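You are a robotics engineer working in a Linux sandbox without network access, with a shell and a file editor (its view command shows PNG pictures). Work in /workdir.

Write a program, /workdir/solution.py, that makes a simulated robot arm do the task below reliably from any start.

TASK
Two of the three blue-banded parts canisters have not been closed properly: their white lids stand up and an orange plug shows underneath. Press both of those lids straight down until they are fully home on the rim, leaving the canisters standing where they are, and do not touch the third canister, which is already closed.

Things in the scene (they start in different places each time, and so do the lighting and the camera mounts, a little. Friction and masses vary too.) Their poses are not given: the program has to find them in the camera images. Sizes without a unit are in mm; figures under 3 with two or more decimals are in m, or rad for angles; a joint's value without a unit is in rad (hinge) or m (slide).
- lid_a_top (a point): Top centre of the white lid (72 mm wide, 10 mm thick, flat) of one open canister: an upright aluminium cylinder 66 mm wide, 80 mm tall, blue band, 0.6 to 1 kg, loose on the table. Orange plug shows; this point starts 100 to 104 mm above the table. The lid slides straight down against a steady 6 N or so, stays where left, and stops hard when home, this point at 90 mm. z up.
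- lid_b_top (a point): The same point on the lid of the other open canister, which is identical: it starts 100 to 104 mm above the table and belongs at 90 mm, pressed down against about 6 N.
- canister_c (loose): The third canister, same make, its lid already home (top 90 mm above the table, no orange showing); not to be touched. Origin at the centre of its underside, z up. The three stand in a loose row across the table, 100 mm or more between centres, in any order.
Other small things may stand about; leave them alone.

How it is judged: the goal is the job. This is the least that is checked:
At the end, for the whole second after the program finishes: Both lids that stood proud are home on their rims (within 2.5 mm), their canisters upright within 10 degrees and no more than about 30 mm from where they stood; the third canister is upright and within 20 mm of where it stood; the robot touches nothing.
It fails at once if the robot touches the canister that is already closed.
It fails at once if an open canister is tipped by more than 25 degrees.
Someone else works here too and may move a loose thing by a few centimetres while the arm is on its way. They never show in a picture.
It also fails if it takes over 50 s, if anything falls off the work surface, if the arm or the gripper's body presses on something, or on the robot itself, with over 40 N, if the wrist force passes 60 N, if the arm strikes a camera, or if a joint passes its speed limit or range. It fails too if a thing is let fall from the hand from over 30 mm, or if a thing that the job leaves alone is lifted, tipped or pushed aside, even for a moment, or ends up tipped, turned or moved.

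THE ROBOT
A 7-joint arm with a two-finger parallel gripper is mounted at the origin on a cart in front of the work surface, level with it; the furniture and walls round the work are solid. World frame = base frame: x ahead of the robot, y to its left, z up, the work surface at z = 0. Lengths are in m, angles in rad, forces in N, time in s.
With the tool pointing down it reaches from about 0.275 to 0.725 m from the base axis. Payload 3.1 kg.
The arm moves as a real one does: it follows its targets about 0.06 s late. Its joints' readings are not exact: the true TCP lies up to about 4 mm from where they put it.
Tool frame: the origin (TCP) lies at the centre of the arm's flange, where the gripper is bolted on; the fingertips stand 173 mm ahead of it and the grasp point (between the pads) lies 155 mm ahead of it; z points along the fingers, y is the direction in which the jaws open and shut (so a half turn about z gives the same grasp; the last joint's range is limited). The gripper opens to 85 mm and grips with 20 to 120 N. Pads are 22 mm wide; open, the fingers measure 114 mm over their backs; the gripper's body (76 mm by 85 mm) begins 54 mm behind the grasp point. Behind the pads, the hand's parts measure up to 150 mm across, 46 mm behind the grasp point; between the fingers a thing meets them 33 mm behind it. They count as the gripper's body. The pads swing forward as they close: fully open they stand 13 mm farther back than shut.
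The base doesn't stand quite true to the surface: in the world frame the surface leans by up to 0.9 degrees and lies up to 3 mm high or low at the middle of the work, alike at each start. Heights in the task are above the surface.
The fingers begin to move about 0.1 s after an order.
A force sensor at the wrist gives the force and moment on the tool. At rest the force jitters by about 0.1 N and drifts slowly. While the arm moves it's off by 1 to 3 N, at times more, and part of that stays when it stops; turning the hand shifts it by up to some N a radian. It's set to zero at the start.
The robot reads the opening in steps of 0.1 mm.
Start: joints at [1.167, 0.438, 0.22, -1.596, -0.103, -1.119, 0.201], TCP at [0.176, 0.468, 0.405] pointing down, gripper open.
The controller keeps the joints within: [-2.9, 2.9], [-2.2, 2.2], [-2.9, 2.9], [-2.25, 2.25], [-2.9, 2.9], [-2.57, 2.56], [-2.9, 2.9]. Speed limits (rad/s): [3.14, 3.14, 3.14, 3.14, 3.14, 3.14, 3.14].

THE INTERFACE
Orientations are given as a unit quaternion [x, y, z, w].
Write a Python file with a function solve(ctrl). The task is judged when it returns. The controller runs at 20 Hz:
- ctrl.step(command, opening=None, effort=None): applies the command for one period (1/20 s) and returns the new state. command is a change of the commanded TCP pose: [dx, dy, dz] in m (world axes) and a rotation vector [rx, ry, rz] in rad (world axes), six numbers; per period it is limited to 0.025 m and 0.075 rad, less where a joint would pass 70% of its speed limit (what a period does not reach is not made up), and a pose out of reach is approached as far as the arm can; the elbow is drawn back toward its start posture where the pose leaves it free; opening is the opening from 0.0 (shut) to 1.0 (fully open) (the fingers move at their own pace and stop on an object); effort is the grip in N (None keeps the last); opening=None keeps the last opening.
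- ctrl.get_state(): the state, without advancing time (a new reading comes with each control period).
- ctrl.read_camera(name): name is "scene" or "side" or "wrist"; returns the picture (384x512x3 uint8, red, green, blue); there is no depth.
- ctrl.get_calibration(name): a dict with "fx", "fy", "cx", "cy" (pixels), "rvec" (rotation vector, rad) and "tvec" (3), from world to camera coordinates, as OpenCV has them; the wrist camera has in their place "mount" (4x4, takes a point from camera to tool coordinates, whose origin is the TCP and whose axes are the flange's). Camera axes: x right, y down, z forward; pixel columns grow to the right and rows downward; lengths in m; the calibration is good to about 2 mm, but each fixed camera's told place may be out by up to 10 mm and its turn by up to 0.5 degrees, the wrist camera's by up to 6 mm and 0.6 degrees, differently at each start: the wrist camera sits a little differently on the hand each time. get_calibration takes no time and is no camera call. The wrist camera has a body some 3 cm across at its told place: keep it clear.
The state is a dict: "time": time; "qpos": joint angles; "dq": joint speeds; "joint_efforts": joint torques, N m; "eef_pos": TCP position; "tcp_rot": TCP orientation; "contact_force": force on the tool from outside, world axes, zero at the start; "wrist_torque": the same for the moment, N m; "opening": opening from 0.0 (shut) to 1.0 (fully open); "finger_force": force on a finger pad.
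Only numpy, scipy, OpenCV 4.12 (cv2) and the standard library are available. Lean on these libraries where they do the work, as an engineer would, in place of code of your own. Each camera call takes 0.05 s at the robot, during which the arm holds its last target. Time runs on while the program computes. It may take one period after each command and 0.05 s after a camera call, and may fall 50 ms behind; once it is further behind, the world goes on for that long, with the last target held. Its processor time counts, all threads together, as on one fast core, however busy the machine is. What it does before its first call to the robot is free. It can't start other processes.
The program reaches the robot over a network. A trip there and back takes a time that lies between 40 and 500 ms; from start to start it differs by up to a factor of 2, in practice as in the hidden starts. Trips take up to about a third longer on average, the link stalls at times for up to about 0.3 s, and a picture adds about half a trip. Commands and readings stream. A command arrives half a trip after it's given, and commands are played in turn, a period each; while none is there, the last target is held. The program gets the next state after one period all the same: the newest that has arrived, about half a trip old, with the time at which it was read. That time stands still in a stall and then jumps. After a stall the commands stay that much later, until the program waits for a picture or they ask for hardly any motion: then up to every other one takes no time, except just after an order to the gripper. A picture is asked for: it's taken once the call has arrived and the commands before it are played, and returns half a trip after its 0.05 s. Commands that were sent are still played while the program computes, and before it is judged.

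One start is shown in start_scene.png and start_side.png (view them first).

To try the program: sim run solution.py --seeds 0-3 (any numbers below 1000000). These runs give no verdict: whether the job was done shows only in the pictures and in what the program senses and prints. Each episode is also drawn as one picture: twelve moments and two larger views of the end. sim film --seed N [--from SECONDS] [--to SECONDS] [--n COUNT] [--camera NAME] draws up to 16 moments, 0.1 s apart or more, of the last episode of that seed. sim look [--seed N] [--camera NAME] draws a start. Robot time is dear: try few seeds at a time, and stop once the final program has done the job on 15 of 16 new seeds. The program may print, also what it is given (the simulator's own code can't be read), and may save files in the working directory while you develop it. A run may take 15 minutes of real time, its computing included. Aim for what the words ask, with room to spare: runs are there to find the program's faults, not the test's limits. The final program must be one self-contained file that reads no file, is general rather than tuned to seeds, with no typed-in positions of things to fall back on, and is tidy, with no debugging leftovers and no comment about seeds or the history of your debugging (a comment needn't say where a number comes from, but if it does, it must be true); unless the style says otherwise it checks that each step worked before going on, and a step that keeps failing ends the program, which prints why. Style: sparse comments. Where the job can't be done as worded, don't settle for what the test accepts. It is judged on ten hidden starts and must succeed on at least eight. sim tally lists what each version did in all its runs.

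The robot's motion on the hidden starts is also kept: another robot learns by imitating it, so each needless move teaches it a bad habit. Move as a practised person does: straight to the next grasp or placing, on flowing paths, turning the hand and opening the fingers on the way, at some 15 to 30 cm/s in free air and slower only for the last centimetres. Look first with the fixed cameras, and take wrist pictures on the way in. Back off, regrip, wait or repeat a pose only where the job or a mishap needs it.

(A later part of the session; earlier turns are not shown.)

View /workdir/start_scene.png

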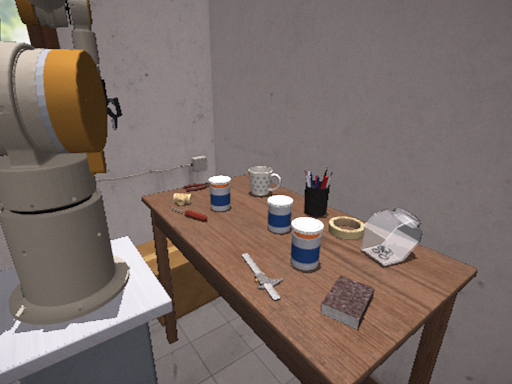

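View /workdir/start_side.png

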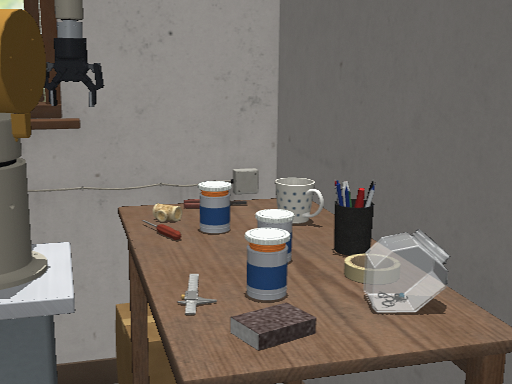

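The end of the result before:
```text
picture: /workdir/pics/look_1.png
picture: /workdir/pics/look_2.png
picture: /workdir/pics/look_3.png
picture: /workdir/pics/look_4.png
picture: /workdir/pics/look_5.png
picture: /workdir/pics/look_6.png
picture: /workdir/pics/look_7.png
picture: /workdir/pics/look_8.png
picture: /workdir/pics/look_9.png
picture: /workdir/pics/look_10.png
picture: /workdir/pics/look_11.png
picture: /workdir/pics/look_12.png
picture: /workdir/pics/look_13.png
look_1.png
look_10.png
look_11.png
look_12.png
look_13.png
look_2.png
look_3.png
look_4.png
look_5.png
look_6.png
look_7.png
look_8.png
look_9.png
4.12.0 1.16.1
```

```bash
cd /workdir; python3 -c "
import cv2,numpy as np
I=[cv2.imread(f'pics/look_{i}.png') for i in range(1,14)]
print([i.shape for i in I])
cv2.imwrite('m.png',np.vstack([np.hstack(I[k:k+4]) for k in (0,4,8)]))"
```

View /workdir/m.png

View /workdir/pics/look_13.png

```text
[(384, 512, 3), (384, 512, 3), (384, 512, 3), (384, 512, 3), (384, 512, 3), (384, 512, 3), (384, 512, 3), (384, 512, 3), (384, 512, 3), (384, 512, 3), (384, 512, 3), (384, 512, 3), (384, 512, 3)]
```

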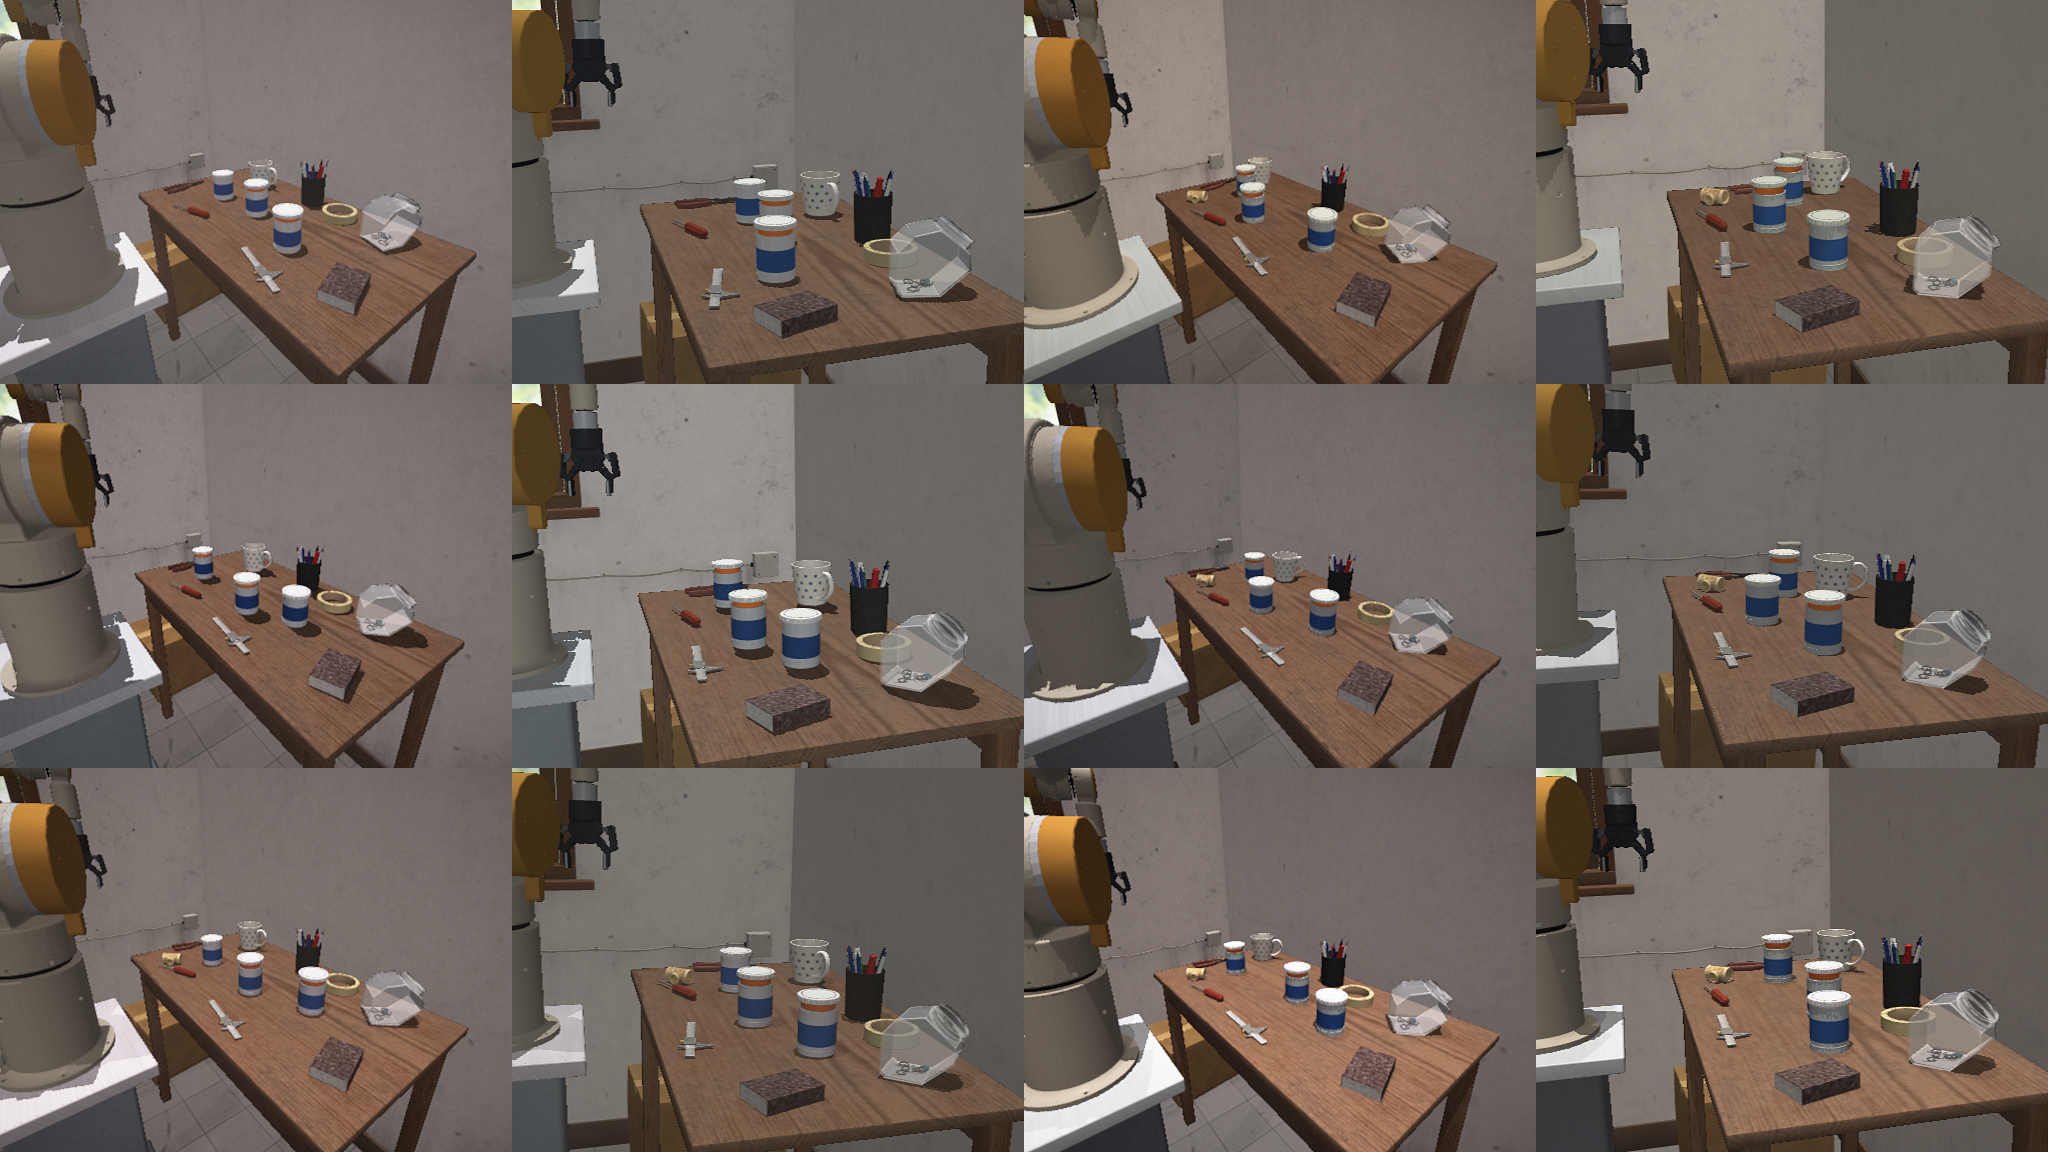

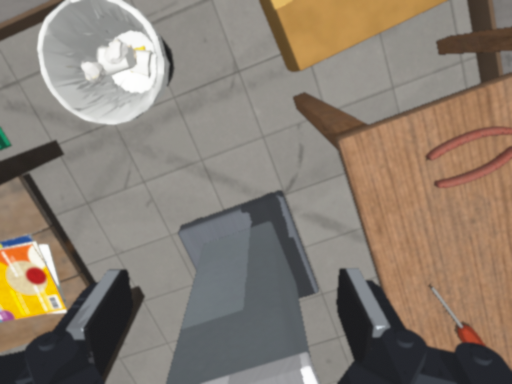

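```bash
cd /workdir; mkdir -p d; cat > probe.py <<'E'
import numpy as np, cv2, pickle, time
def solve(ctrl):
    np.set_printoptions(precision=4,suppress=True)
    s=ctrl.get_state(); print(s)
    D={}
    for c in ('scene','side','wrist'):
        k=ctrl.get_calibration(c); print(c,k)
        D[c]=(k,ctrl.read_camera(c)); print(ctrl.get_state()['time'])
    for i in range(25):
        s=ctrl.step([0]*6,opening=0.0); print(round(s['time'],3),s['opening'],s['contact_force'])
    D['w2']=ctrl.read_camera('wrist')
    pickle.dump(D,open('/workdir/d/probe.pkl','wb'))
E
sim run probe.py --seeds 0
```

```text
seed 0: ran (3.72 s)
  peaks (forces smoothed over 0.04 s; joint_speed as a share of its limit): {'wrist_N': 0.3, 'joint_speed': 0.0}
  printed:
    {'time': 0.0, 'qpos': array([ 1.1674,  0.4451,  0.2206, -1.596 , -0.1017, -1.1194,  0.2013]), 'dq': array([-0.0078, -0.0036, -0.0075,  0.0016, -0.0011,  0.0034,  0.0005]), 'joint_efforts': array([ -0.1336, -62.2898,  -3.1055,  31.0236,  -1.8395,  -0.0198,
             0.0063]), 'eef_pos': array([0.1756, 0.4684, 0.4009]), 'tcp_rot': array([ 0.8221,  0.5693, -0.0037,  0.0015]), 'contact_force': array([0., 0., 0.]), 'wrist_torque': array([-0.0038, -0.0024, -0.0057]), 'finger_force': 0.0, 'opening': 1.000304449648712}
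    scene {'fx': 296.2202609242621, 'fy': 296.2202609242621, 'cx': 254.00371417688686, 'cy': 192.85346976037144, 'rvec': array([ 1.859 , -0.6409,  0.4023]), 'tvec': array([-0.3884,  0.1903,  0.6266])}
    0.2167
    side {'fx': 678.362005134464, 'fy': 678.362005134464, 'cx': 256.12311686874193, 'cy': 200.52761238200847, 'rvec': array([ 1.7945, -0.2633,  0.1769]), 'tvec': array([-0.4638,  0.1227,  1.2236])}
    0.5
    wrist {'fx': 358.4095572598342, 'fy': 358.4095572598342, 'cx': 252.40286914091132, 'cy': 188.6453000627645, 'mount': array([[ 0.0008, -0.9466, -0.3225,  0.084 ],
           [ 1.    ,  0.0013, -0.0014,  0.0093],
           [ 0.0017, -0.3225,  0.9466,  0.031 ],
           [ 0.    ,  0.    ,  0.    ,  1.    ]])}
    0.7917
    0.85 1.000304449648712 [ 0.081  -0.3126 -0.0532]
    0.892 1.000304449648712 [ 0.1294 -0.3312 -0.0396]
    0.95 1.000304449648712 [ 0.0342 -0.4189 -0.0255]
    1.0 1.000304449648712 [ 0.1403 -0.2463 -0.1922]
    1.05 1.000304449648712 [ 0.0422 -0.3481 -0.1612]
    1.1 0.94788056206089 [ 0.0804 -0.214  -0.16  ]
    1.15 0.8699531615925058 [ 0.155  -0.2502 -0.2407]
    1.192 0.8033606557377049 [ 0.0204 -0.3242 -0.0642]
    1.25 0.7055971896955503 [ 0.0887 -0.2479 -0.1777]
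    1.3 0.6191686182669789 [ 0.1487 -0.3224 -0.0792]
    1.35 0.5299063231850117 [ 0.2072 -0.4097 -0.0511]
    1.4 0.4392271662763466 [ 0.1738 -0.1714 -0.1443]
    1.45 0.3457142857142857 [ 0.0877 -0.2331 -0.0578]
    1.5 0.25220140515222483 [ 0.0632 -0.2296 -0.189 ]
    1.542 0.17427400468384074 [ 0.2408 -0.2547 -0.1554]
    1.6 0.06942622950819673 [ 0.082  -0.0871 -0.279 ]
    1.65 0.004250585480093676 [ 0.1611 -0.0487 -0.048 ]
    1.7 0.0 [ 0.2319 -0.2895 -0.1843]
    1.75 0.0 [ 0.3775 -0.1708 -0.2024]
    1.792 0.0 [ 0.1642 -0.0941 -0.1727]
    1.85 0.0 [ 0.2974  0.0183 -0.1853]
    1.9 0.0 [ 0.2542 -0.068  -0.1838]
    1.95 0.0 [ 0.3026 -0.1513 -0.0355]
    2.0 0.0 [ 0.1895 -0.3279 -0.0281]
    2.042 0.0 [ 0.1313 -0.2703 -0.0944]
seed 0 drawn, picture: /workdir/pics/film_1_0.png
1 run
```

```bash
cd /workdir; python3 -c "
import cv2,numpy as np,pickle
from scipy.spatial.transform import Rotation as R
D=pickle.load(open('d/probe.pkl','rb'))
for c in ('scene','side'):
    k=D[c][0];M=R.from_rotvec(k['rvec']).as_matrix();print(-M.T@k['tvec'],M[2])
print(R.from_quat([ 0.8221,  0.5693, -0.0037,  0.0015]).as_matrix())
a=cv2.resize(D['scene'][1][150:280,190:330],None,fx=6,fy=6,interpolation=cv2.INTER_NEAREST)
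b=cv2.resize(D['side'][1][165:295,190:330],None,fx=6,fy=6,interpolation=cv2.INTER_NEAREST)
w=cv2.resize(D['w2'],(1040,780))
cv2.imwrite('m.png',np.hstack([a,b,w])[...,::-1])"
```

View /workdir/m.png

View /workdir/pics/film_1_0.png

```text
[ 0.00855124 -0.65005612  0.39627521] [ 0.55352433  0.74836438 -0.36546076]
[ 0.13917452 -1.2442864   0.39977496] [ 0.25935283  0.93622064 -0.23712237]
[[ 0.35174614  0.9360852  -0.00437579]
 [ 0.936063   -0.35176902 -0.00667934]
 [-0.0077917  -0.00174658 -0.99996812]]
```

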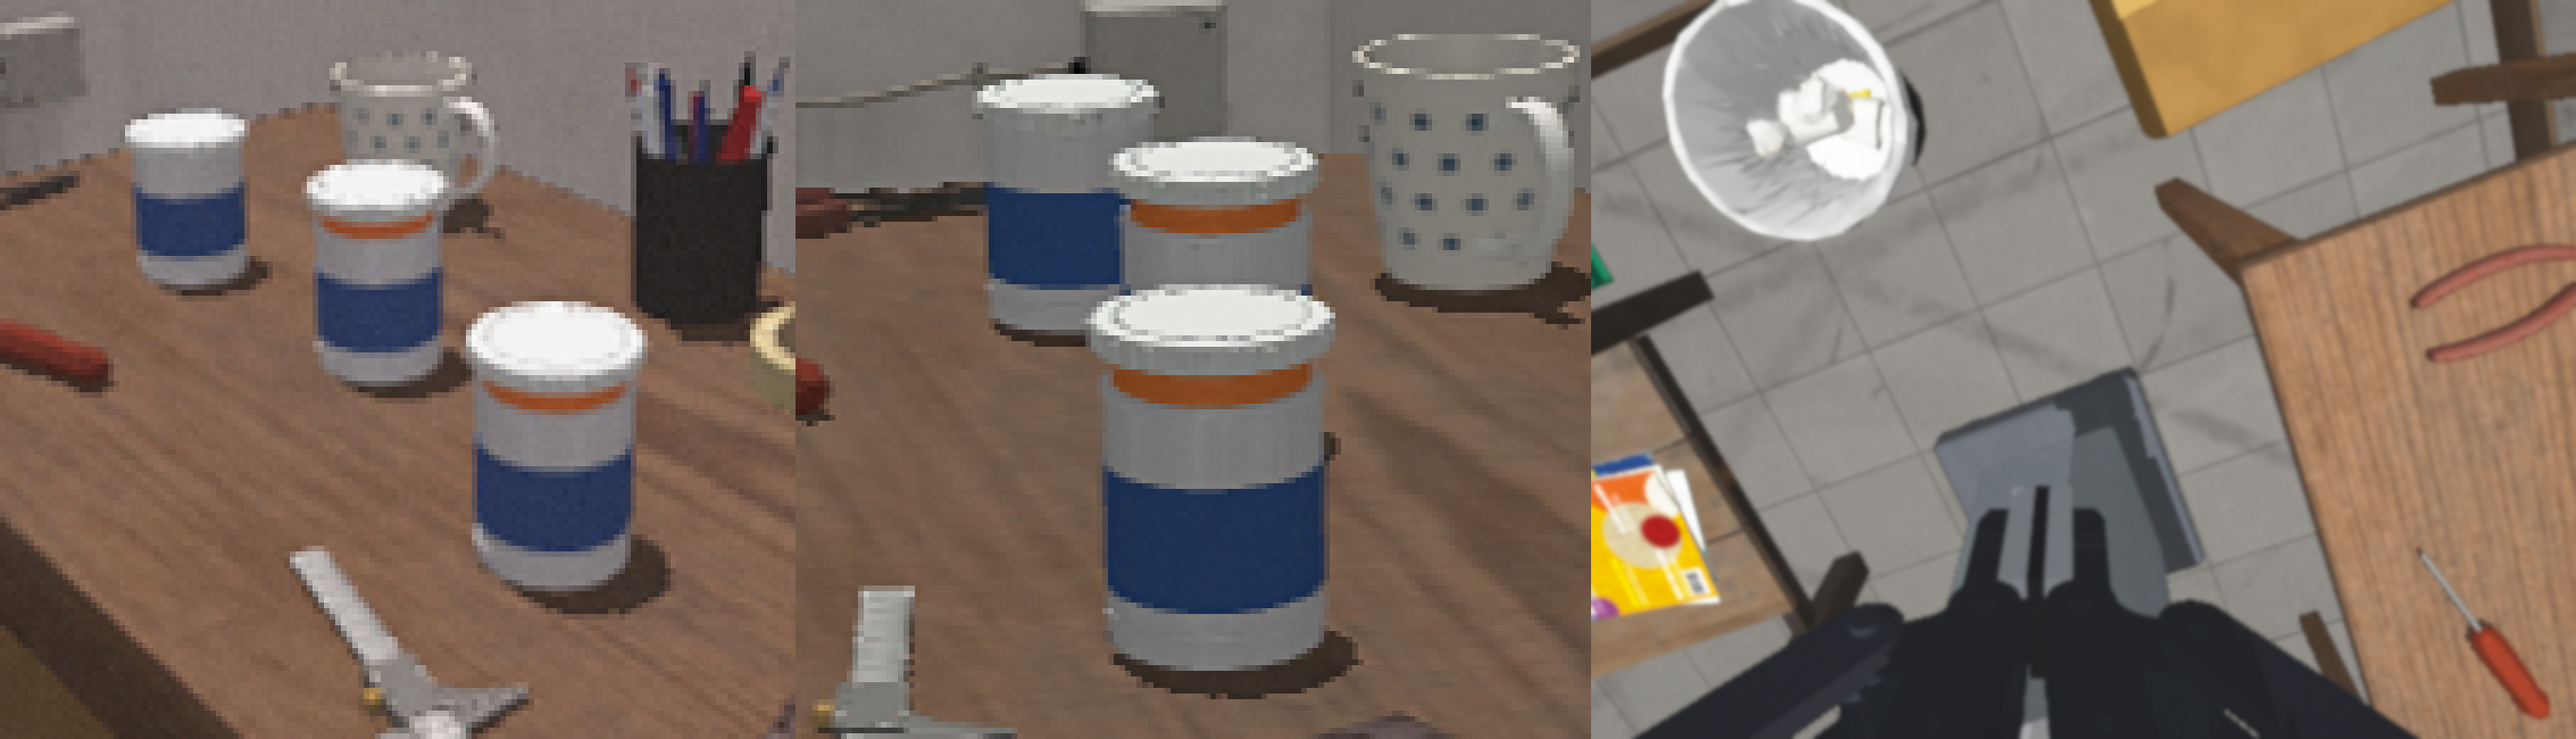

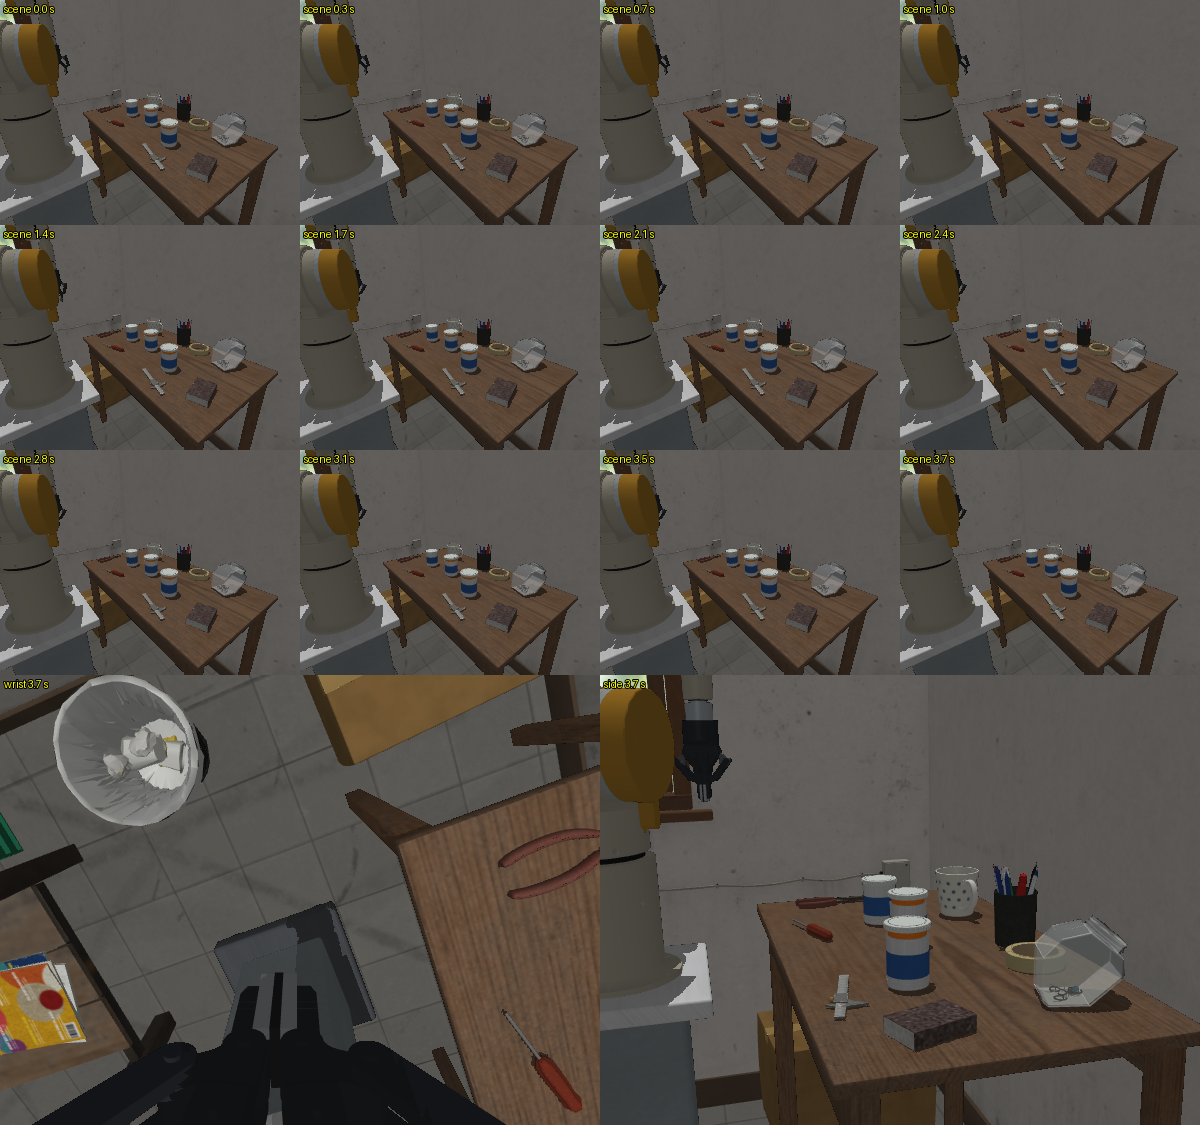

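```bash
cd /workdir; cat > probe2.py <<'E'
import pickle, zlib
def solve(ctrl):
    D={c:(ctrl.get_calibration(c),ctrl.read_camera(c)) for c in ('scene','side')}
    n='%08x'%zlib.crc32(D['scene'][1].tobytes()); print(n)
    pickle.dump(D,open(f'/workdir/d/fix_{n}.pkl','wb'))
E
sim run probe2.py --seeds 0-7 | grep -v -e peaks -e drawn -e printed
python3 -c "
import cv2,numpy as np,pickle,glob
rows=[]
for f in sorted(glob.glob('d/fix_*')):
    D=pickle.load(open(f,'rb'))
    for c in D:
        h=cv2.cvtColor(D[c][1],cv2.COLOR_RGB2HSV)[130:330,170:360].reshape(-1,3)
        b=h[(h[:,0]>100)&(h[:,0]<125)&(h[:,1]>100)&(h[:,2]>40)]
        o=h[(h[:,0]>6)&(h[:,0]<20)&(h[:,1]>175)&(h[:,2]>100)]
        w=h[(h[:,0]>6)&(h[:,0]<20)&(h[:,1]>60)&(h[:,2]>70)]
        print(f[6:14],c,'blue',np.median(b,0),'or',len(o),np.median(o,0),'wood',np.percentile(w,[50,95],axis=0).ravel(),'V',np.percentile(h[:,2],[97,99,99.7]))
"
```

```text
seed 0: ran (1.88 s)
    c77e7be9
seed 1: ran (1.8 s)
    ab642dba
seed 2: ran (1.77 s)
    5805c364
seed 3: ran (1.88 s)
    5e9bb163
seed 4: ran (1.93 s)
    43924b36
seed 5: ran (1.82 s)
    ba8fb62e
seed 6: ran (1.87 s)
    bccf235b
seed 7: ran (1.7 s)
    96b71e30
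8 run
43924b36 scene blue [112. 135.  83.] or 76 [  9. 193. 129.] wood [ 11. 110. 137.  14. 128. 150.] V [177. 243. 246.]
43924b36 side blue [110. 131.  79.] or 142 [ 10. 179. 118.] wood [ 13.  97. 115.  14. 106. 124.] V [164. 225. 229.]
5805c364 scene blue [111. 178.  75.] or 57 [ 10. 210. 156.] wood [ 11. 107. 125.  15. 139. 137.] V [163. 239. 245.]
5805c364 side blue [109. 166.  84.] or 217 [ 11. 195. 152.] wood [ 13.  92. 122.  14. 100. 131.] V [168.03 236.   240.  ]
5e9bb163 scene blue [110. 177.  70.] or 62 [ 10.  206.5 121. ] wood [ 11. 105. 127.  13. 114. 139.] V [157. 236. 243.]
5e9bb163 side blue [109. 165.  73.] or 232 [ 11. 197. 119.] wood [ 13.  95. 120.  14. 103. 129.] V [158. 231. 235.]
96b71e30 scene blue [113. 126.  73.] or 61 [  9. 189. 124.] wood [ 11. 105. 154.  14. 118. 166.] V [195. 253. 254.]
96b71e30 side blue [109. 154.  82.] or 87 [ 11. 191. 126.] wood [ 13.  91. 152.  14. 100. 162.] V [193. 254. 255.]
ab642dba scene blue [109.  175.   84.5] or 80 [ 10.  209.5 140. ] wood [ 11. 115. 115.  15. 144. 128.] V [161. 217. 228.]
ab642dba side blue [108. 164.  95.] or 246 [ 11.  197.  133.5] wood [ 13. 101. 111.  14. 109. 122.] V [166. 210. 214.]
ba8fb62e scene blue [110. 181.  83.] or 67 [  9. 217. 114.] wood [ 11. 110. 161.  14. 130. 175.] V [198. 253. 254.]
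ba8fb62e side blue [109. 168.  82.] or 199 [ 10. 200. 111.] wood [ 12. 103. 144.  13. 111. 156.] V [207.03 248.   252.  ]
bccf235b scene blue [113. 134.  78.] or 55 [  9. 197. 160.] wood [ 10. 105. 131.  15. 135. 145.] V [177. 242. 245.]
bccf235b side blue [109. 176.  75.] or 227 [ 11. 199. 138.] wood [ 12.  93. 109.  13. 102. 120.] V [157. 221. 225.]
c77e7be9 scene blue [112. 132.  89.] or 48 [  9. 190. 147.] wood [ 11. 100. 128.  15. 121. 139.] V [168. 237. 244.]
c77e7be9 side blue [109. 166.  83.] or 248 [ 11. 195. 130.] wood [ 13.  92. 115.  14. 101. 124.] V [154. 229. 233.]
```

```bash
cd /workdir; cat > fixed.py <<'E'
"""Press the two raised canister lids home with the shut fingertips."""
from dataclasses import dataclass

import cv2
import numpy as np
from scipy.ndimage import maximum_filter
from scipy.optimize import least_squares
from scipy.spatial.transform import Rotation

BODY_R, LID_R, PLUG_R = 0.033, 0.036, 0.030
HOME_Z, RAISED_Z = 0.090, 0.102
OTHER, BLUE, ORANGE, WHITE, GREY, HIDDEN = range(6)


class Failure(Exception):
    pass


@dataclass
class Canister:
    xy: np.ndarray
    raised: bool


class View:
    """A picture with the pose of the camera that took it."""

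    def __init__(self, image, calib, rot, pos):
        self.image, self.rot, self.pos = image, rot, pos
        self.focal = np.array([calib["fx"], calib["fy"]])
        self.centre = np.array([calib["cx"], calib["cy"]])

    def project(self, points):
        p = (points - self.pos) @ self.rot
        return p[..., :2] / np.maximum(p[..., 2:], 1e-3) * self.focal + self.centre


def fixed_view(ctrl, name):
    calib = ctrl.get_calibration(name)
    rot = Rotation.from_rotvec(np.ravel(calib["rvec"])).as_matrix().T
    return View(ctrl.read_camera(name), calib, rot, -rot @ np.ravel(calib["tvec"]))


def colour_labels(image):
    h, s, v = cv2.split(cv2.cvtColor(image, cv2.COLOR_RGB2HSV))
    labels = np.full(h.shape, OTHER, np.uint8)
    labels[s < 55] = GREY
    labels[(s < 55) & (v > 1.45 * np.median(v))] = WHITE
    labels[(h > 100) & (h < 125) & (s > 85) & (v > 35)] = BLUE
    labels[(h > 5) & (h < 18) & (s > 160) & (v > 70)] = ORANGE
    labels[v < 35] = HIDDEN
    return labels


def wall_points(radius, heights):
    """Points (toward the camera, across, up) on the near side of a cylinder."""
    across = np.linspace(-0.88, 0.88, 7)
    return np.array([(radius * np.sqrt(1 - a * a), radius * a, z) for z in heights for a in across])


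def disc_points(z):
    turn = np.linspace(0, 2 * np.pi, 12, endpoint=False)
    return np.c_[0.8 * LID_R * np.cos(turn), 0.8 * LID_R * np.sin(turn), np.full(12, z)]


def look_up(view, labels, xy, points):
    """Labels at the points of a canister standing at each of the places xy."""
    toward = view.pos[:2] - xy
    toward /= np.linalg.norm(toward, axis=1, keepdims=True)
    across = toward[:, ::-1] * (-1, 1)
    flat = xy[:, None] + toward[:, None] * points[:, :1] + across[:, None] * points[:, 1:2]
    world = np.dstack([flat, np.broadcast_to(points[:, 2], flat.shape[:2])])
    return cv2.remap(labels, view.project(world).astype(np.float32), None, cv2.INTER_NEAREST)


BAND = wall_points(BODY_R, (0.021, 0.029, 0.037, 0.045, 0.052))
METAL = wall_points(BODY_R, (0.005, 0.014, 0.059, 0.073))
PLUG = wall_points(PLUG_R, (0.080, 0.083, 0.086, 0.089))
# Evidence that each label gives for a part: other, blue, orange, white, grey, hidden.
AS_BAND = np.array([-1, 1, -1, -1, -1, 0.0])
AS_METAL = np.array([-0.5, -1, -1, 0.2, 0.3, 0])
AS_LID = np.array([-1, -1, -1, 1, -0.5, 0])
AS_PLUG = np.array([0, 0, 1, 0, 0, 0.0])


def match(view, labels, xy):
    def part(points, evidence):
        return evidence[look_up(view, labels, xy, points)].sum(1)

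    shut = part(disc_points(HOME_Z), AS_LID)
    raised = part(disc_points(RAISED_Z), AS_LID) + part(PLUG, AS_PLUG)
    return part(BAND, AS_BAND) + part(METAL, AS_METAL) + np.maximum(shut, raised)


def grid(xs, ys):
    return np.stack(np.meshgrid(xs, ys, indexing="ij"), -1).reshape(-1, 2)


def hide(view, labels, xy, top):
    turn = np.linspace(0, 2 * np.pi, 24)
    ring = xy + LID_R * np.c_[np.cos(turn), np.sin(turn)]
    outline = view.project(np.vstack([np.c_[ring, np.full(24, z)] for z in (0, top)]))
    cv2.fillConvexPoly(labels, cv2.convexHull(np.rint(outline).astype(np.int32)), HIDDEN)


def sight_weight(view, xy):
    """Inverse covariance of a place seen by a fixed camera: poor along the line of sight."""
    ray = np.r_[xy, 0.05] - view.pos
    distance = np.linalg.norm(ray)
    ray /= distance
    return (np.eye(3) - np.outer(ray, ray))[:2, :2] / (0.005 ** 2 + (0.004 * distance) ** 2)


def survey(views):
    """Find the canisters in the fixed views, the plainest first, blanking out each one found."""
    labels = [colour_labels(view.image) for view in views]
    xs, ys = np.arange(0.25, 0.78, 0.01), np.arange(-0.55, 0.55, 0.01)
    places = grid(xs, ys)
    nearby = grid(*[np.arange(-0.012, 0.0121, 0.002)] * 2)
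    lid_seen = [(look_up(v, l, places, disc_points(RAISED_Z)[::3]) == WHITE).any(1)
                for v, l in zip(views, labels)]
    found = []
    for _ in range(3):
        scores = np.zeros((len(views), len(places)))
        for score, view, label, seen in zip(scores, views, labels, lid_seen):
            score[seen] = np.maximum(match(view, label, places[seen]), 0)
        # The cameras disagree by a centimetre or two, so each votes for a neighbourhood.
        votes = maximum_filter(scores.reshape(-1, len(xs), len(ys)), (1, 5, 7)).sum(0).ravel()
        votes += 0.1 * scores.sum(0)
        for other in found:
            votes[np.linalg.norm(places - other.xy, axis=1) < 2 * BODY_R] = 0
        if votes.max() < 20:
            break
        rough = places[votes.argmax()]
        around = (np.abs(places - rough) < (0.025, 0.035)).all(1)
        weight, moment, orange = np.eye(2), rough.copy(), 0
        for score, view, label in zip(scores, views, labels):
            if score[around].max() < 8:
                continue
            fine = places[around][score[around].argmax()] + nearby
            fit = match(view, label, fine)
            xy = fine[fit >= fit.max() - 1].mean(0)
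            w = sight_weight(view, xy) * min(fit.max() / 45, 1) ** 2
            weight, moment = weight + w, moment + w @ xy
            plug = np.count_nonzero(look_up(view, label, xy[None], PLUG) == ORANGE)
            orange = max(orange, plug)
            hide(view, label, xy, RAISED_Z if plug >= 3 else HOME_Z)
            DBG.append((view, xy, fit.max(), plug))
        found.append(Canister(np.linalg.solve(weight, moment), orange >= 3))
    return found
DBG=[]
E
cat > tfix.py <<'E'
import sys,pickle,glob,time,cv2,numpy as np
import fixed as S
class C:
    def __init__(s,D): s.D=D
    def get_calibration(s,n): return s.D[n][0]
    def read_camera(s,n): return s.D[n][1]
ims=[]
for f in sorted(glob.glob('d/fix_*')):
    c=C(pickle.load(open(f,'rb'))); V=[S.fixed_view(c,n) for n in('scene','side')]
    S.DBG.clear();t=time.process_time();F=S.survey(V);print(f,round(time.process_time()-t,3),[(k.xy.round(3).tolist(),k.raised) for k in F])
    print('   ',[(V.index(v),xy.round(3).tolist(),round(float(s)),p) for v,xy,s,p in S.DBG])
    for v in V:
        L=S.colour_labels(v.image)
        im=np.array([[90,60,40],[0,0,255],[255,128,0],[255,255,255],[128,128,128],[0,0,0]],np.uint8)[L]
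        im=cv2.resize(im,None,fx=2,fy=2,interpolation=0)
        for vv,xy,s,p in S.DBG:
            if vv is v:
                for z in (0.018,0.055,.102 if p>=3 else .09):
                    a=np.linspace(0,6.3,40);P=v.project(np.c_[xy[0]+.034*np.cos(a),xy[1]+.034*np.sin(a),0*a+z])
                    cv2.polylines(im,[np.rint(P*2+.5).astype(np.int32)],0,(0,255,0))
        ims.append(im[280:620,340:720])
while len(ims)%4: ims.append(ims[0]*0)
cv2.imwrite('m.png',np.vstack([np.hstack(ims[k:k+4]) for k in range(0,len(ims),4)])[...,::-1])
E
python3 tfix.py
```

View /workdir/m.png

```text
d/fix_43924b36.pkl 0.075 [([0.533, -0.196], np.True_), ([0.465, -0.025], np.True_), ([0.478, 0.209], False)]
    [(0, [0.533, -0.195], 66, np.int64(13)), (1, [0.531, -0.202], 77, np.int64(23)), (0, [0.464, -0.024], 69, np.int64(14)), (1, [0.464, -0.034], 81, np.int64(26)), (0, [0.477, 0.21], 52, np.int64(0)), (1, [0.477, 0.192], 39, np.int64(0))]
d/fix_5805c364.pkl 0.065 [([0.44, -0.036], np.True_), ([0.462, 0.266], np.True_), ([0.506, -0.162], False)]
    [(0, [0.434, -0.042], 68, np.int64(13)), (1, [0.447, -0.025], 74, np.int64(18)), (0, [0.456, 0.258], 64, np.int64(15)), (1, [0.468, 0.276], 65, np.int64(22)), (0, [0.501, -0.166], 55, np.int64(0)), (1, [0.512, -0.151], 55, np.int64(0))]
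d/fix_5e9bb163.pkl 0.065 [([0.501, -0.162], np.True_), ([0.43, 0.017], False), ([0.52, 0.203], np.True_)]
    [(0, [0.497, -0.161], 66, np.int64(12)), (1, [0.5, -0.183], 69, np.int64(17)), (0, [0.426, 0.019], 52, np.int64(0)), (1, [0.43, -0.011], 50, np.int64(0)), (0, [0.514, 0.204], 48, np.int64(11)), (1, [0.519, 0.171], 51, np.int64(19))]
d/fix_96b71e30.pkl 0.084 [([0.425, 0.204], np.True_), ([0.426, -0.242], False), ([0.492, -0.002], np.True_)]
    [(0, [0.428, 0.207], 55, np.int64(8)), (1, [0.423, 0.201], 73, np.int64(20)), (0, [0.427, -0.243], 55, np.int64(0)), (1, [0.427, -0.232], 55, np.int64(0)), (0, [0.493, -0.003], 69, np.int64(16)), (1, [0.494, 0.016], 51, np.int64(18))]
d/fix_ab642dba.pkl 0.076 [([0.45, 0.045], np.True_), ([0.503, -0.182], False), ([0.535, 0.218], np.True_)]
    [(0, [0.45, 0.049], 72, np.int64(17)), (1, [0.448, 0.028], 79, np.int64(28)), (0, [0.502, -0.18], 55, np.int64(0)), (1, [0.5, -0.198], 55, np.int64(0)), (0, [0.535, 0.225], 37, np.int64(15)), (1, [0.532, 0.193], 54, np.int64(22))]
d/fix_ba8fb62e.pkl 0.089 [([0.499, 0.246], np.True_), ([0.484, -0.213], False), ([0.523, -0.051], np.True_)]
    [(0, [0.497, 0.24], 64, np.int64(14)), (1, [0.504, 0.28], 81, np.int64(25)), (0, [0.488, -0.214], 55, np.int64(0)), (1, [0.486, -0.195], 55, np.int64(0)), (0, [0.525, -0.053], 72, np.int64(16)), (1, [0.527, -0.022], 44, np.int64(26))]
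d/fix_bccf235b.pkl 0.07 [([0.484, -0.153], np.True_), ([0.452, 0.007], False), ([0.52, 0.228], np.True_)]
    [(0, [0.485, -0.153], 66, np.int64(10)), (1, [0.484, -0.151], 74, np.int64(19)), (0, [0.452, 0.007], 55, np.int64(0)), (1, [0.452, 0.005], 55, np.int64(0)), (0, [0.516, 0.226], 66, np.int64(15)), (1, [0.522, 0.225], 48, np.int64(21))]
d/fix_c77e7be9.pkl 0.06 [([0.447, -0.187], np.True_), ([0.508, 0.018], np.True_), ([0.499, 0.196], False)]
    [(0, [0.454, -0.182], 66, np.int64(11)), (1, [0.44, -0.198], 72, np.int64(20)), (0, [0.513, 0.023], 66, np.int64(10)), (1, [0.497, -0.006], 30, np.int64(19)), (0, [0.506, 0.205], 52, np.int64(0)), (1, [0.491, 0.172], 41, np.int64(0))]
```

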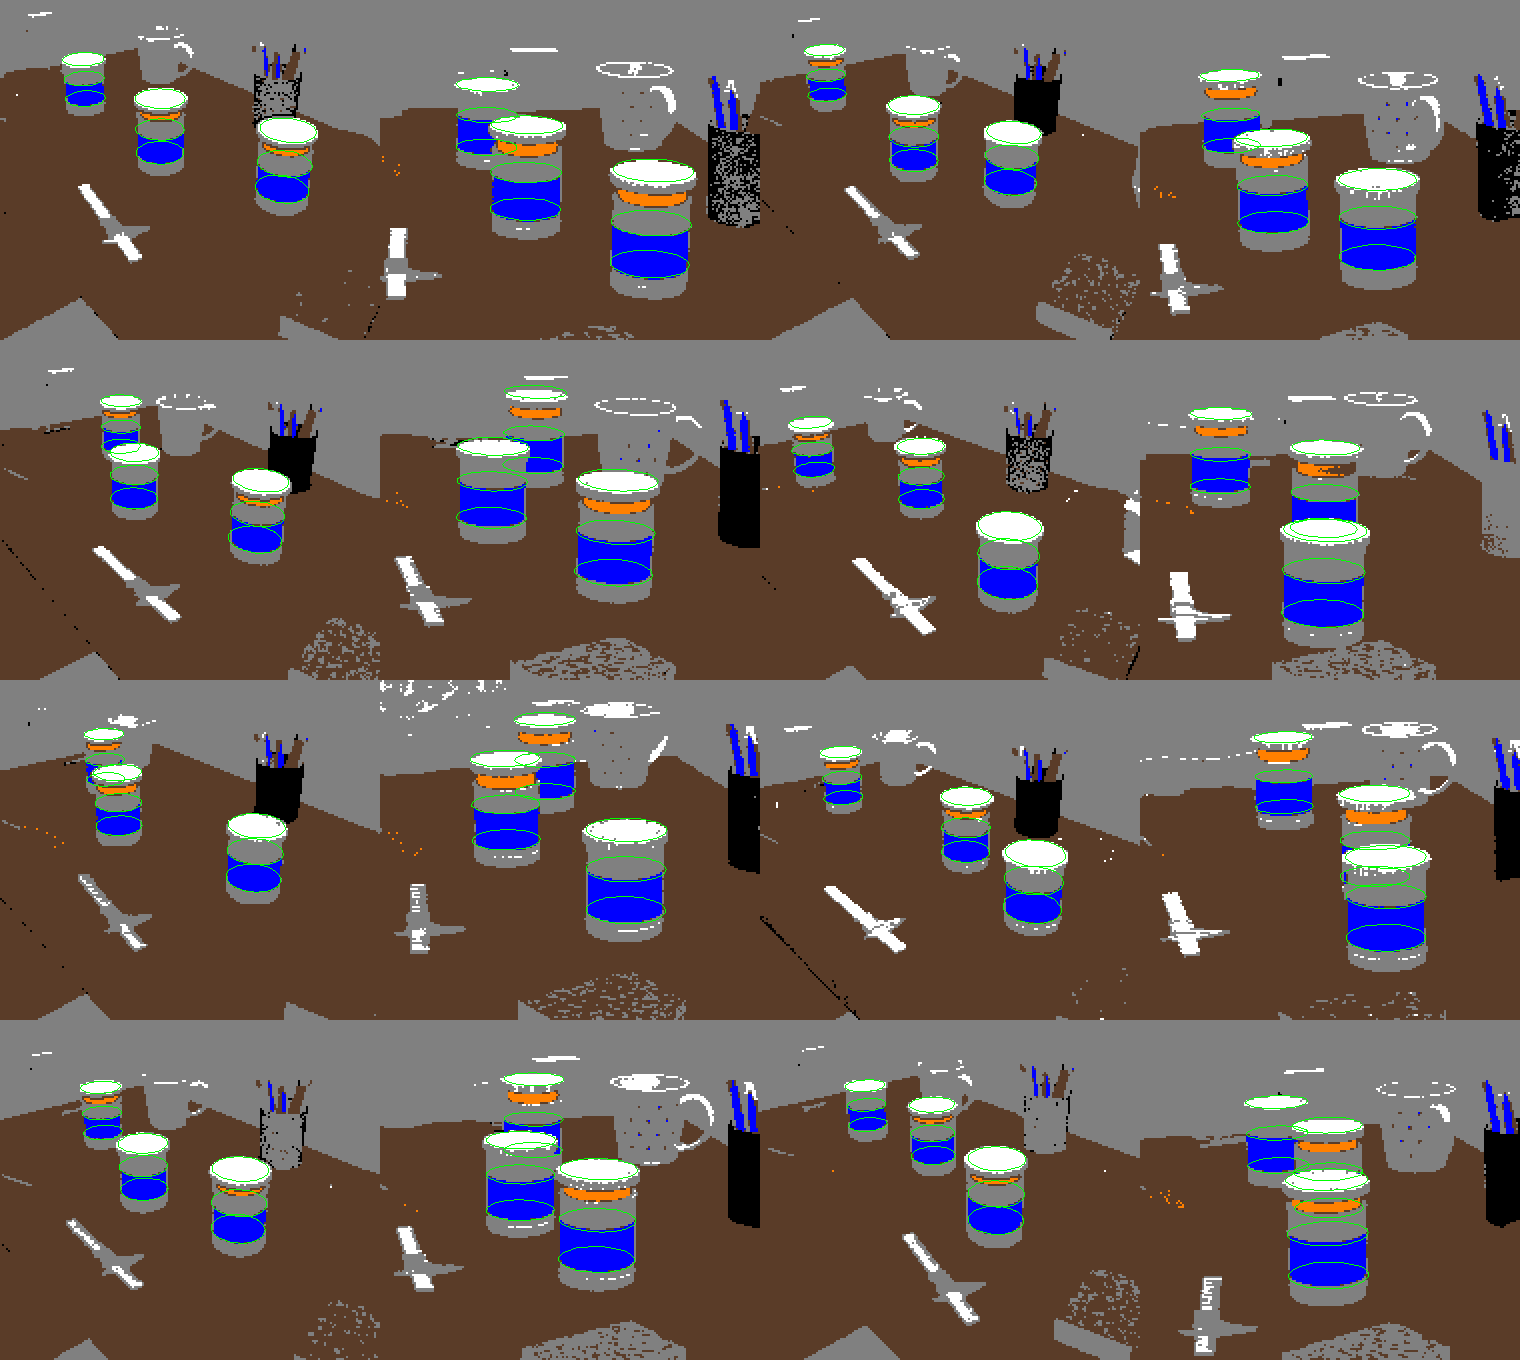

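```bash
cd /workdir; sed -i 's/v > 1.45 \* np.median(v)/v > min(1.4 * np.median(v), 230)/' fixed.py; (cat fixed.py; cat <<'E'
import pickle,zlib
def solve(ctrl):
    np.set_printoptions(precision=4,suppress=True)
    V=[fixed_view(ctrl,n) for n in('scene','side')]
    n='%08x'%zlib.crc32(V[0].image.tobytes())
    F=sorted([c for c in survey(V) if c.raised],key=lambda c:-c.xy[1]);print(F)
    s=ctrl.get_state(); R=Rotation.from_quat(s['tcp_rot'])
    tilt=np.cross(R.apply([0,0,1]),[0,0,-1])
    def go(goal,T,rot=np.zeros(3)):
        d=goal-ctrl.get_state()['eef_pos'];N=int(T*20);u=np.linspace(0,1,N+1);u=u*u*(3-2*u)
        for k in np.diff(u): ctrl.step(np.r_[d*k,rot*k],opening=0.)
    W=[]
    def pic():
        im=ctrl.read_camera('wrist');s=ctrl.get_state();W.append((im,ctrl.get_calibration('wrist'),s));print('pic',s['time'],s['eef_pos']-[0,0,.173],s['tcp_rot'],s['contact_force'],s['qpos'])
    for i,c in enumerate(F):
        go(np.r_[c.xy,.173+.15],2.5 if i==0 else 1.5,tilt*(i==0));pic()
        go(np.r_[c.xy,.173+.115],.6);pic()
        z=.115
        for k in range(120):
            dz=0.0005 if i==0 else 0.0003
            s=ctrl.step([0,0,-dz,0,0,0]);z-=dz
            if i==0 or k>60: print(round(s['time'],2),round(z*1e3,1),round(s['eef_pos'][2]*1e3-173,2),s['contact_force'].round(1))
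            if s['contact_force'][2]>11: break
        for k in range(12):
            s=ctrl.step([0]*6); print('h',round(s['time'],2),round(z*1e3,1),round(s['eef_pos'][2]*1e3-173,2),s['contact_force'].round(1),s['wrist_torque'].round(2))
        go(np.r_[c.xy,.173+.15],.8);pic()
    pickle.dump(W,open(f'/workdir/d/w_{n}.pkl','wb'))
E
) > probe3.py; sim run probe3.py --seeds 1
python3 -c "
import cv2,numpy as np,pickle,glob
W=pickle.load(open(glob.glob('d/w_*')[0],'rb'))
I=[w[0] for w in W]
cv2.imwrite('m.png',np.vstack([np.hstack(I[k:k+3]) for k in (0,3)])[...,::-1])"
```

View /workdir/m.png

```text
seed 1: ran (18.7 s, 0.07 s of it while the program computed)
  peaks (forces smoothed over 0.04 s; joint_speed as a share of its limit): {'wrist_N': 33.34, 'joint_speed': 0.17}
  printed:
    [Canister(xy=array([0.5355, 0.2176]), raised=np.True_), Canister(xy=array([0.4503, 0.0459]), raised=np.True_)]
    pic 3.2583 [0.5358 0.2171 0.1536] [ 0.8223  0.569   0.0036 -0.0015] [ 0.4048  0.4396 -0.0884] [ 0.3447  0.6896  0.2234 -1.4099 -0.1587 -1.0529 -0.6139]
    pic 4.1083 [0.5356 0.2176 0.1143] [ 0.8222  0.5693  0.0028 -0.0018] [0.6197 0.5393 0.0764] [ 0.3447  0.74    0.2231 -1.4504 -0.1775 -0.9657 -0.5992]
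    4.16 114.5 114.28 [0.2 0.3 0.1]
    4.21 114.0 114.02 [ 0.2 -0.1 -0.6]
    4.26 113.5 114.26 [ 0.3 -0.2 -0.1]
    4.31 113.0 114.32 [ 0.3  0.1 -0. ]
    4.36 112.5 114.12 [ 0.3  0.4 -0.2]
    4.41 112.0 114.08 [-0.1  0.1  0.1]
    4.46 111.5 113.88 [-0. -0. -0.]
    4.51 111.0 113.5 [-0.1  0.1 -0.4]
    4.56 110.5 113.37 [ 0.1  0.1 -0.2]
    4.61 110.0 113.25 [ 0.1 -0.2 -0.1]
    4.66 109.5 112.88 [ 0.4 -0.3 -0. ]
    4.71 109.0 112.08 [ 0.4 -0.3 -0.3]
    4.76 108.5 111.18 [ 0.3  0.  -0.1]
    4.81 108.0 110.41 [0.1 0.4 0.1]
    4.86 107.5 109.74 [0.3 0.3 0.2]
    4.91 107.0 109.15 [ 0.2 -0.1  0.1]
    4.96 106.5 108.61 [-0.1 -0.3  0.1]
    5.01 106.0 108.08 [ 0.  -0.   0.2]
    5.06 105.5 107.55 [0.1 0.1 0.2]
    5.11 105.0 107.03 [0.3 0.  0.2]
    5.16 104.5 106.51 [ 0.3 -0.1  0.3]
    5.21 104.0 105.99 [0.4 0.2 0.3]
    5.26 103.5 105.49 [0.2 0.5 0. ]
    5.31 103.0 104.97 [0.1 0.3 0.3]
    5.36 102.5 104.46 [0.2 0.1 0.3]
    5.41 102.0 103.96 [ 0.1 -0.   0.1]
    5.46 101.5 103.46 [0.2 0.  0.2]
    5.51 101.0 102.96 [0.2 0.  0.3]
    5.56 100.5 102.46 [0.6 0.1 0.3]
    5.61 100.0 101.96 [0.  0.2 0.1]
    5.66 99.5 101.45 [-0.   0.1  0.2]
    5.71 99.0 101.0 [-0.6 -0.1  5.2]
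    5.76 98.5 100.91 [-2.   0.3  6.1]
    5.81 98.0 100.48 [-1.8 -0.4  6.1]
    5.86 97.5 99.93 [-1.7 -0.1  5.9]
    5.91 97.0 99.45 [-1.9  0.1  5.9]
    5.96 96.5 98.93 [-1.9 -0.   5.9]
    6.01 96.0 98.42 [-1.9 -0.1  6. ]
    6.06 95.5 97.93 [-1.6 -0.3  6.1]
    6.11 95.0 97.42 [-1.8  0.2  6. ]
    6.16 94.5 96.93 [-1.5 -0.   5.8]
    6.21 94.0 96.42 [-1.9 -0.   6.1]
    6.26 93.5 95.92 [-1.9  0.2  6. ]
    6.31 93.0 95.42 [-1.8 -0.1  5.9]
    6.36 92.5 94.92 [-1.9  0.1  5.8]
    6.41 92.0 94.41 [-1.9 -0.   6.1]
    6.46 91.5 93.92 [-1.9 -0.   5.8]
    6.51 91.0 93.42 [-1.4 -0.3  5.9]
    6.56 90.5 92.92 [-1.4 -0.1  5.9]
    6.61 90.0 92.41 [-1.5 -0.   5.7]
    6.66 89.5 91.91 [-1.5 -0.2  5.9]
    6.71 89.0 91.41 [-1.8 -0.4  6.3]
    6.76 88.5 90.91 [-1.5 -0.2  6.1]
    6.81 88.0 90.41 [-1.3  0.1  5.8]
    6.86 87.5 89.91 [-1.3  0.3  5.9]
    6.91 87.0 89.41 [-1.5 -0.2  5.8]
    6.96 86.5 88.91 [-1.6  0.2  6.1]
    7.01 86.0 88.74 [-3.2 -0.1 12.2]
    h 7.06 86.0 88.64 [-4.5 -0.4 18.2] [-0.19  1.08  0.01]
    h 7.11 86.0 88.59 [-6.  -0.  21.4] [-0.08  1.31  0.01]
    h 7.16 86.0 88.52 [-5.9 -0.4 25.3] [-0.17  1.36  0.05]
    h 7.21 86.0 88.49 [-6.4 -0.7 27.8] [-0.14  1.45  0.03]
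    h 7.26 86.0 88.49 [-6.4 -0.5 27.6] [-0.13  1.43  0.06]
    h 7.31 86.0 88.48 [-6.3 -0.8 28.4] [-0.21  1.43  0.03]
    h 7.36 86.0 88.47 [-6.4 -1.4 28.5] [-0.28  1.43  0.04]
    h 7.41 86.0 88.47 [-6.4 -1.5 29. ] [-0.32  1.43  0.04]
    h 7.46 86.0 88.46 [-6.8 -0.8 29.8] [-0.15  1.53  0.04]
    h 7.51 86.0 88.45 [-7.  -0.9 30. ] [-0.18  1.53  0.04]
    h 7.56 86.0 88.44 [-6.9 -1.  30.3] [-0.21  1.52  0.05]
    h 7.61 86.0 88.43 [-7.  -0.8 30.7] [-0.18  1.53  0.05]
    pic 8.6667 [0.5349 0.2177 0.1478] [ 0.8222  0.5691  0.0037 -0.0012] [-0.2406  0.1219 -0.3955] [ 0.3177  0.6837  0.2679 -1.4409 -0.1922 -1.0357 -0.5853]
    pic 10.425 [0.4503 0.046  0.1501] [ 0.8222  0.5692  0.0037 -0.0013] [0.347  0.4686 0.1022] [ 0.1199  0.4722  0.136  -1.8453 -0.0773 -0.8234 -0.9172]
    pic 11.275 [0.4501 0.0458 0.1142] [ 0.8224  0.5689  0.003  -0.0017] [0.3167 0.026  0.3028] [ 0.1298  0.5378  0.123  -1.8773 -0.0865 -0.7273 -0.9101]
    14.38 96.4 97.67 [-1.   0.1  6. ]
    14.43 96.1 97.37 [-0.8 -0.   5.7]
    14.47 95.8 97.07 [-1.1  0.2  5.6]
    14.53 95.5 96.76 [-1.2  0.1  5.6]
    14.57 95.2 96.47 [-1.   0.2  5.8]
    14.62 94.9 96.16 [-0.8  0.1  5.6]
    14.68 94.6 95.86 [-0.7  0.1  5.6]
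    14.72 94.3 95.56 [-0.9 -0.   5.8]
    14.78 94.0 95.26 [-0.7 -0.   5.6]
    14.82 93.7 94.96 [-0.8 -0.3  5.9]
    14.88 93.4 94.66 [-0.7 -0.1  5.9]
    14.93 93.1 94.36 [-1.  -0.1  5.9]
    14.97 92.8 94.05 [-0.8 -0.1  5.9]
    15.03 92.5 93.76 [-0.8 -0.5  5.8]
    15.07 92.2 93.46 [-0.8 -0.2  5.9]
    15.12 91.9 93.16 [-1.  -0.5  6. ]
    15.18 91.6 92.86 [-0.9 -0.4  5.9]
    15.22 91.3 92.56 [-0.9 -0.4  5.7]
    15.28 91.0 92.25 [-1.1 -0.1  5.5]
    15.32 90.7 91.96 [-0.8 -0.4  5.6]
    15.38 90.4 91.65 [-0.7 -0.6  5.7]
    15.43 90.1 91.35 [-0.7 -0.6  6. ]
    15.47 89.8 91.05 [-0.8 -0.6  5.9]
    15.53 89.5 90.75 [-0.9 -0.4  5.8]
    15.57 89.2 90.46 [-0.9 -0.5  5.7]
    15.62 88.9 90.15 [-0.9 -0.6  5.5]
    15.68 88.6 89.96 [-2.1 -0.1 11.3]
    h 15.72 88.6 89.91 [-2.8  0.2 15. ] [ 0.02  0.65 -0.  ]
    h 15.78 88.6 89.86 [-3.9  1.  19.5] [0.18 0.89 0.01]
    h 15.82 88.6 89.81 [-5.1  1.3 23.9] [0.2  1.12 0.02]
    h 15.88 88.6 89.77 [-5.8  1.6 27.2] [0.32 1.28 0.01]
    h 15.93 88.6 89.78 [-5.8  1.7 26.8] [0.3  1.27 0.01]
    h 15.97 88.6 89.77 [-5.7  1.7 26.8] [0.32 1.23 0.02]
    h 16.02 88.6 89.77 [-5.5  1.2 26.7] [0.2  1.18 0.  ]
    h 16.07 88.6 89.78 [-5.3  1.3 26.4] [0.24 1.16 0.01]
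    h 16.12 88.6 89.78 [-5.2  1.3 26.1] [0.22 1.11 0.02]
    h 16.18 88.6 89.78 [-5.1  1.2 26. ] [0.25 1.11 0.03]
    h 16.23 88.6 89.78 [-5.1  1.2 25.8] [0.23 1.08 0.01]
    h 16.27 88.6 89.78 [-4.8  1.2 25.7] [0.23 1.05 0.01]
    pic 17.3333 [0.45   0.0463 0.1488] [ 0.8222  0.5692  0.0037 -0.0011] [-0.1393  0.0142 -0.83  ] [ 0.1353  0.4795  0.1165 -1.8394 -0.0668 -0.8204 -0.9267]
seed 1 drawn, picture: /workdir/pics/film_10_1.png
1 run
```

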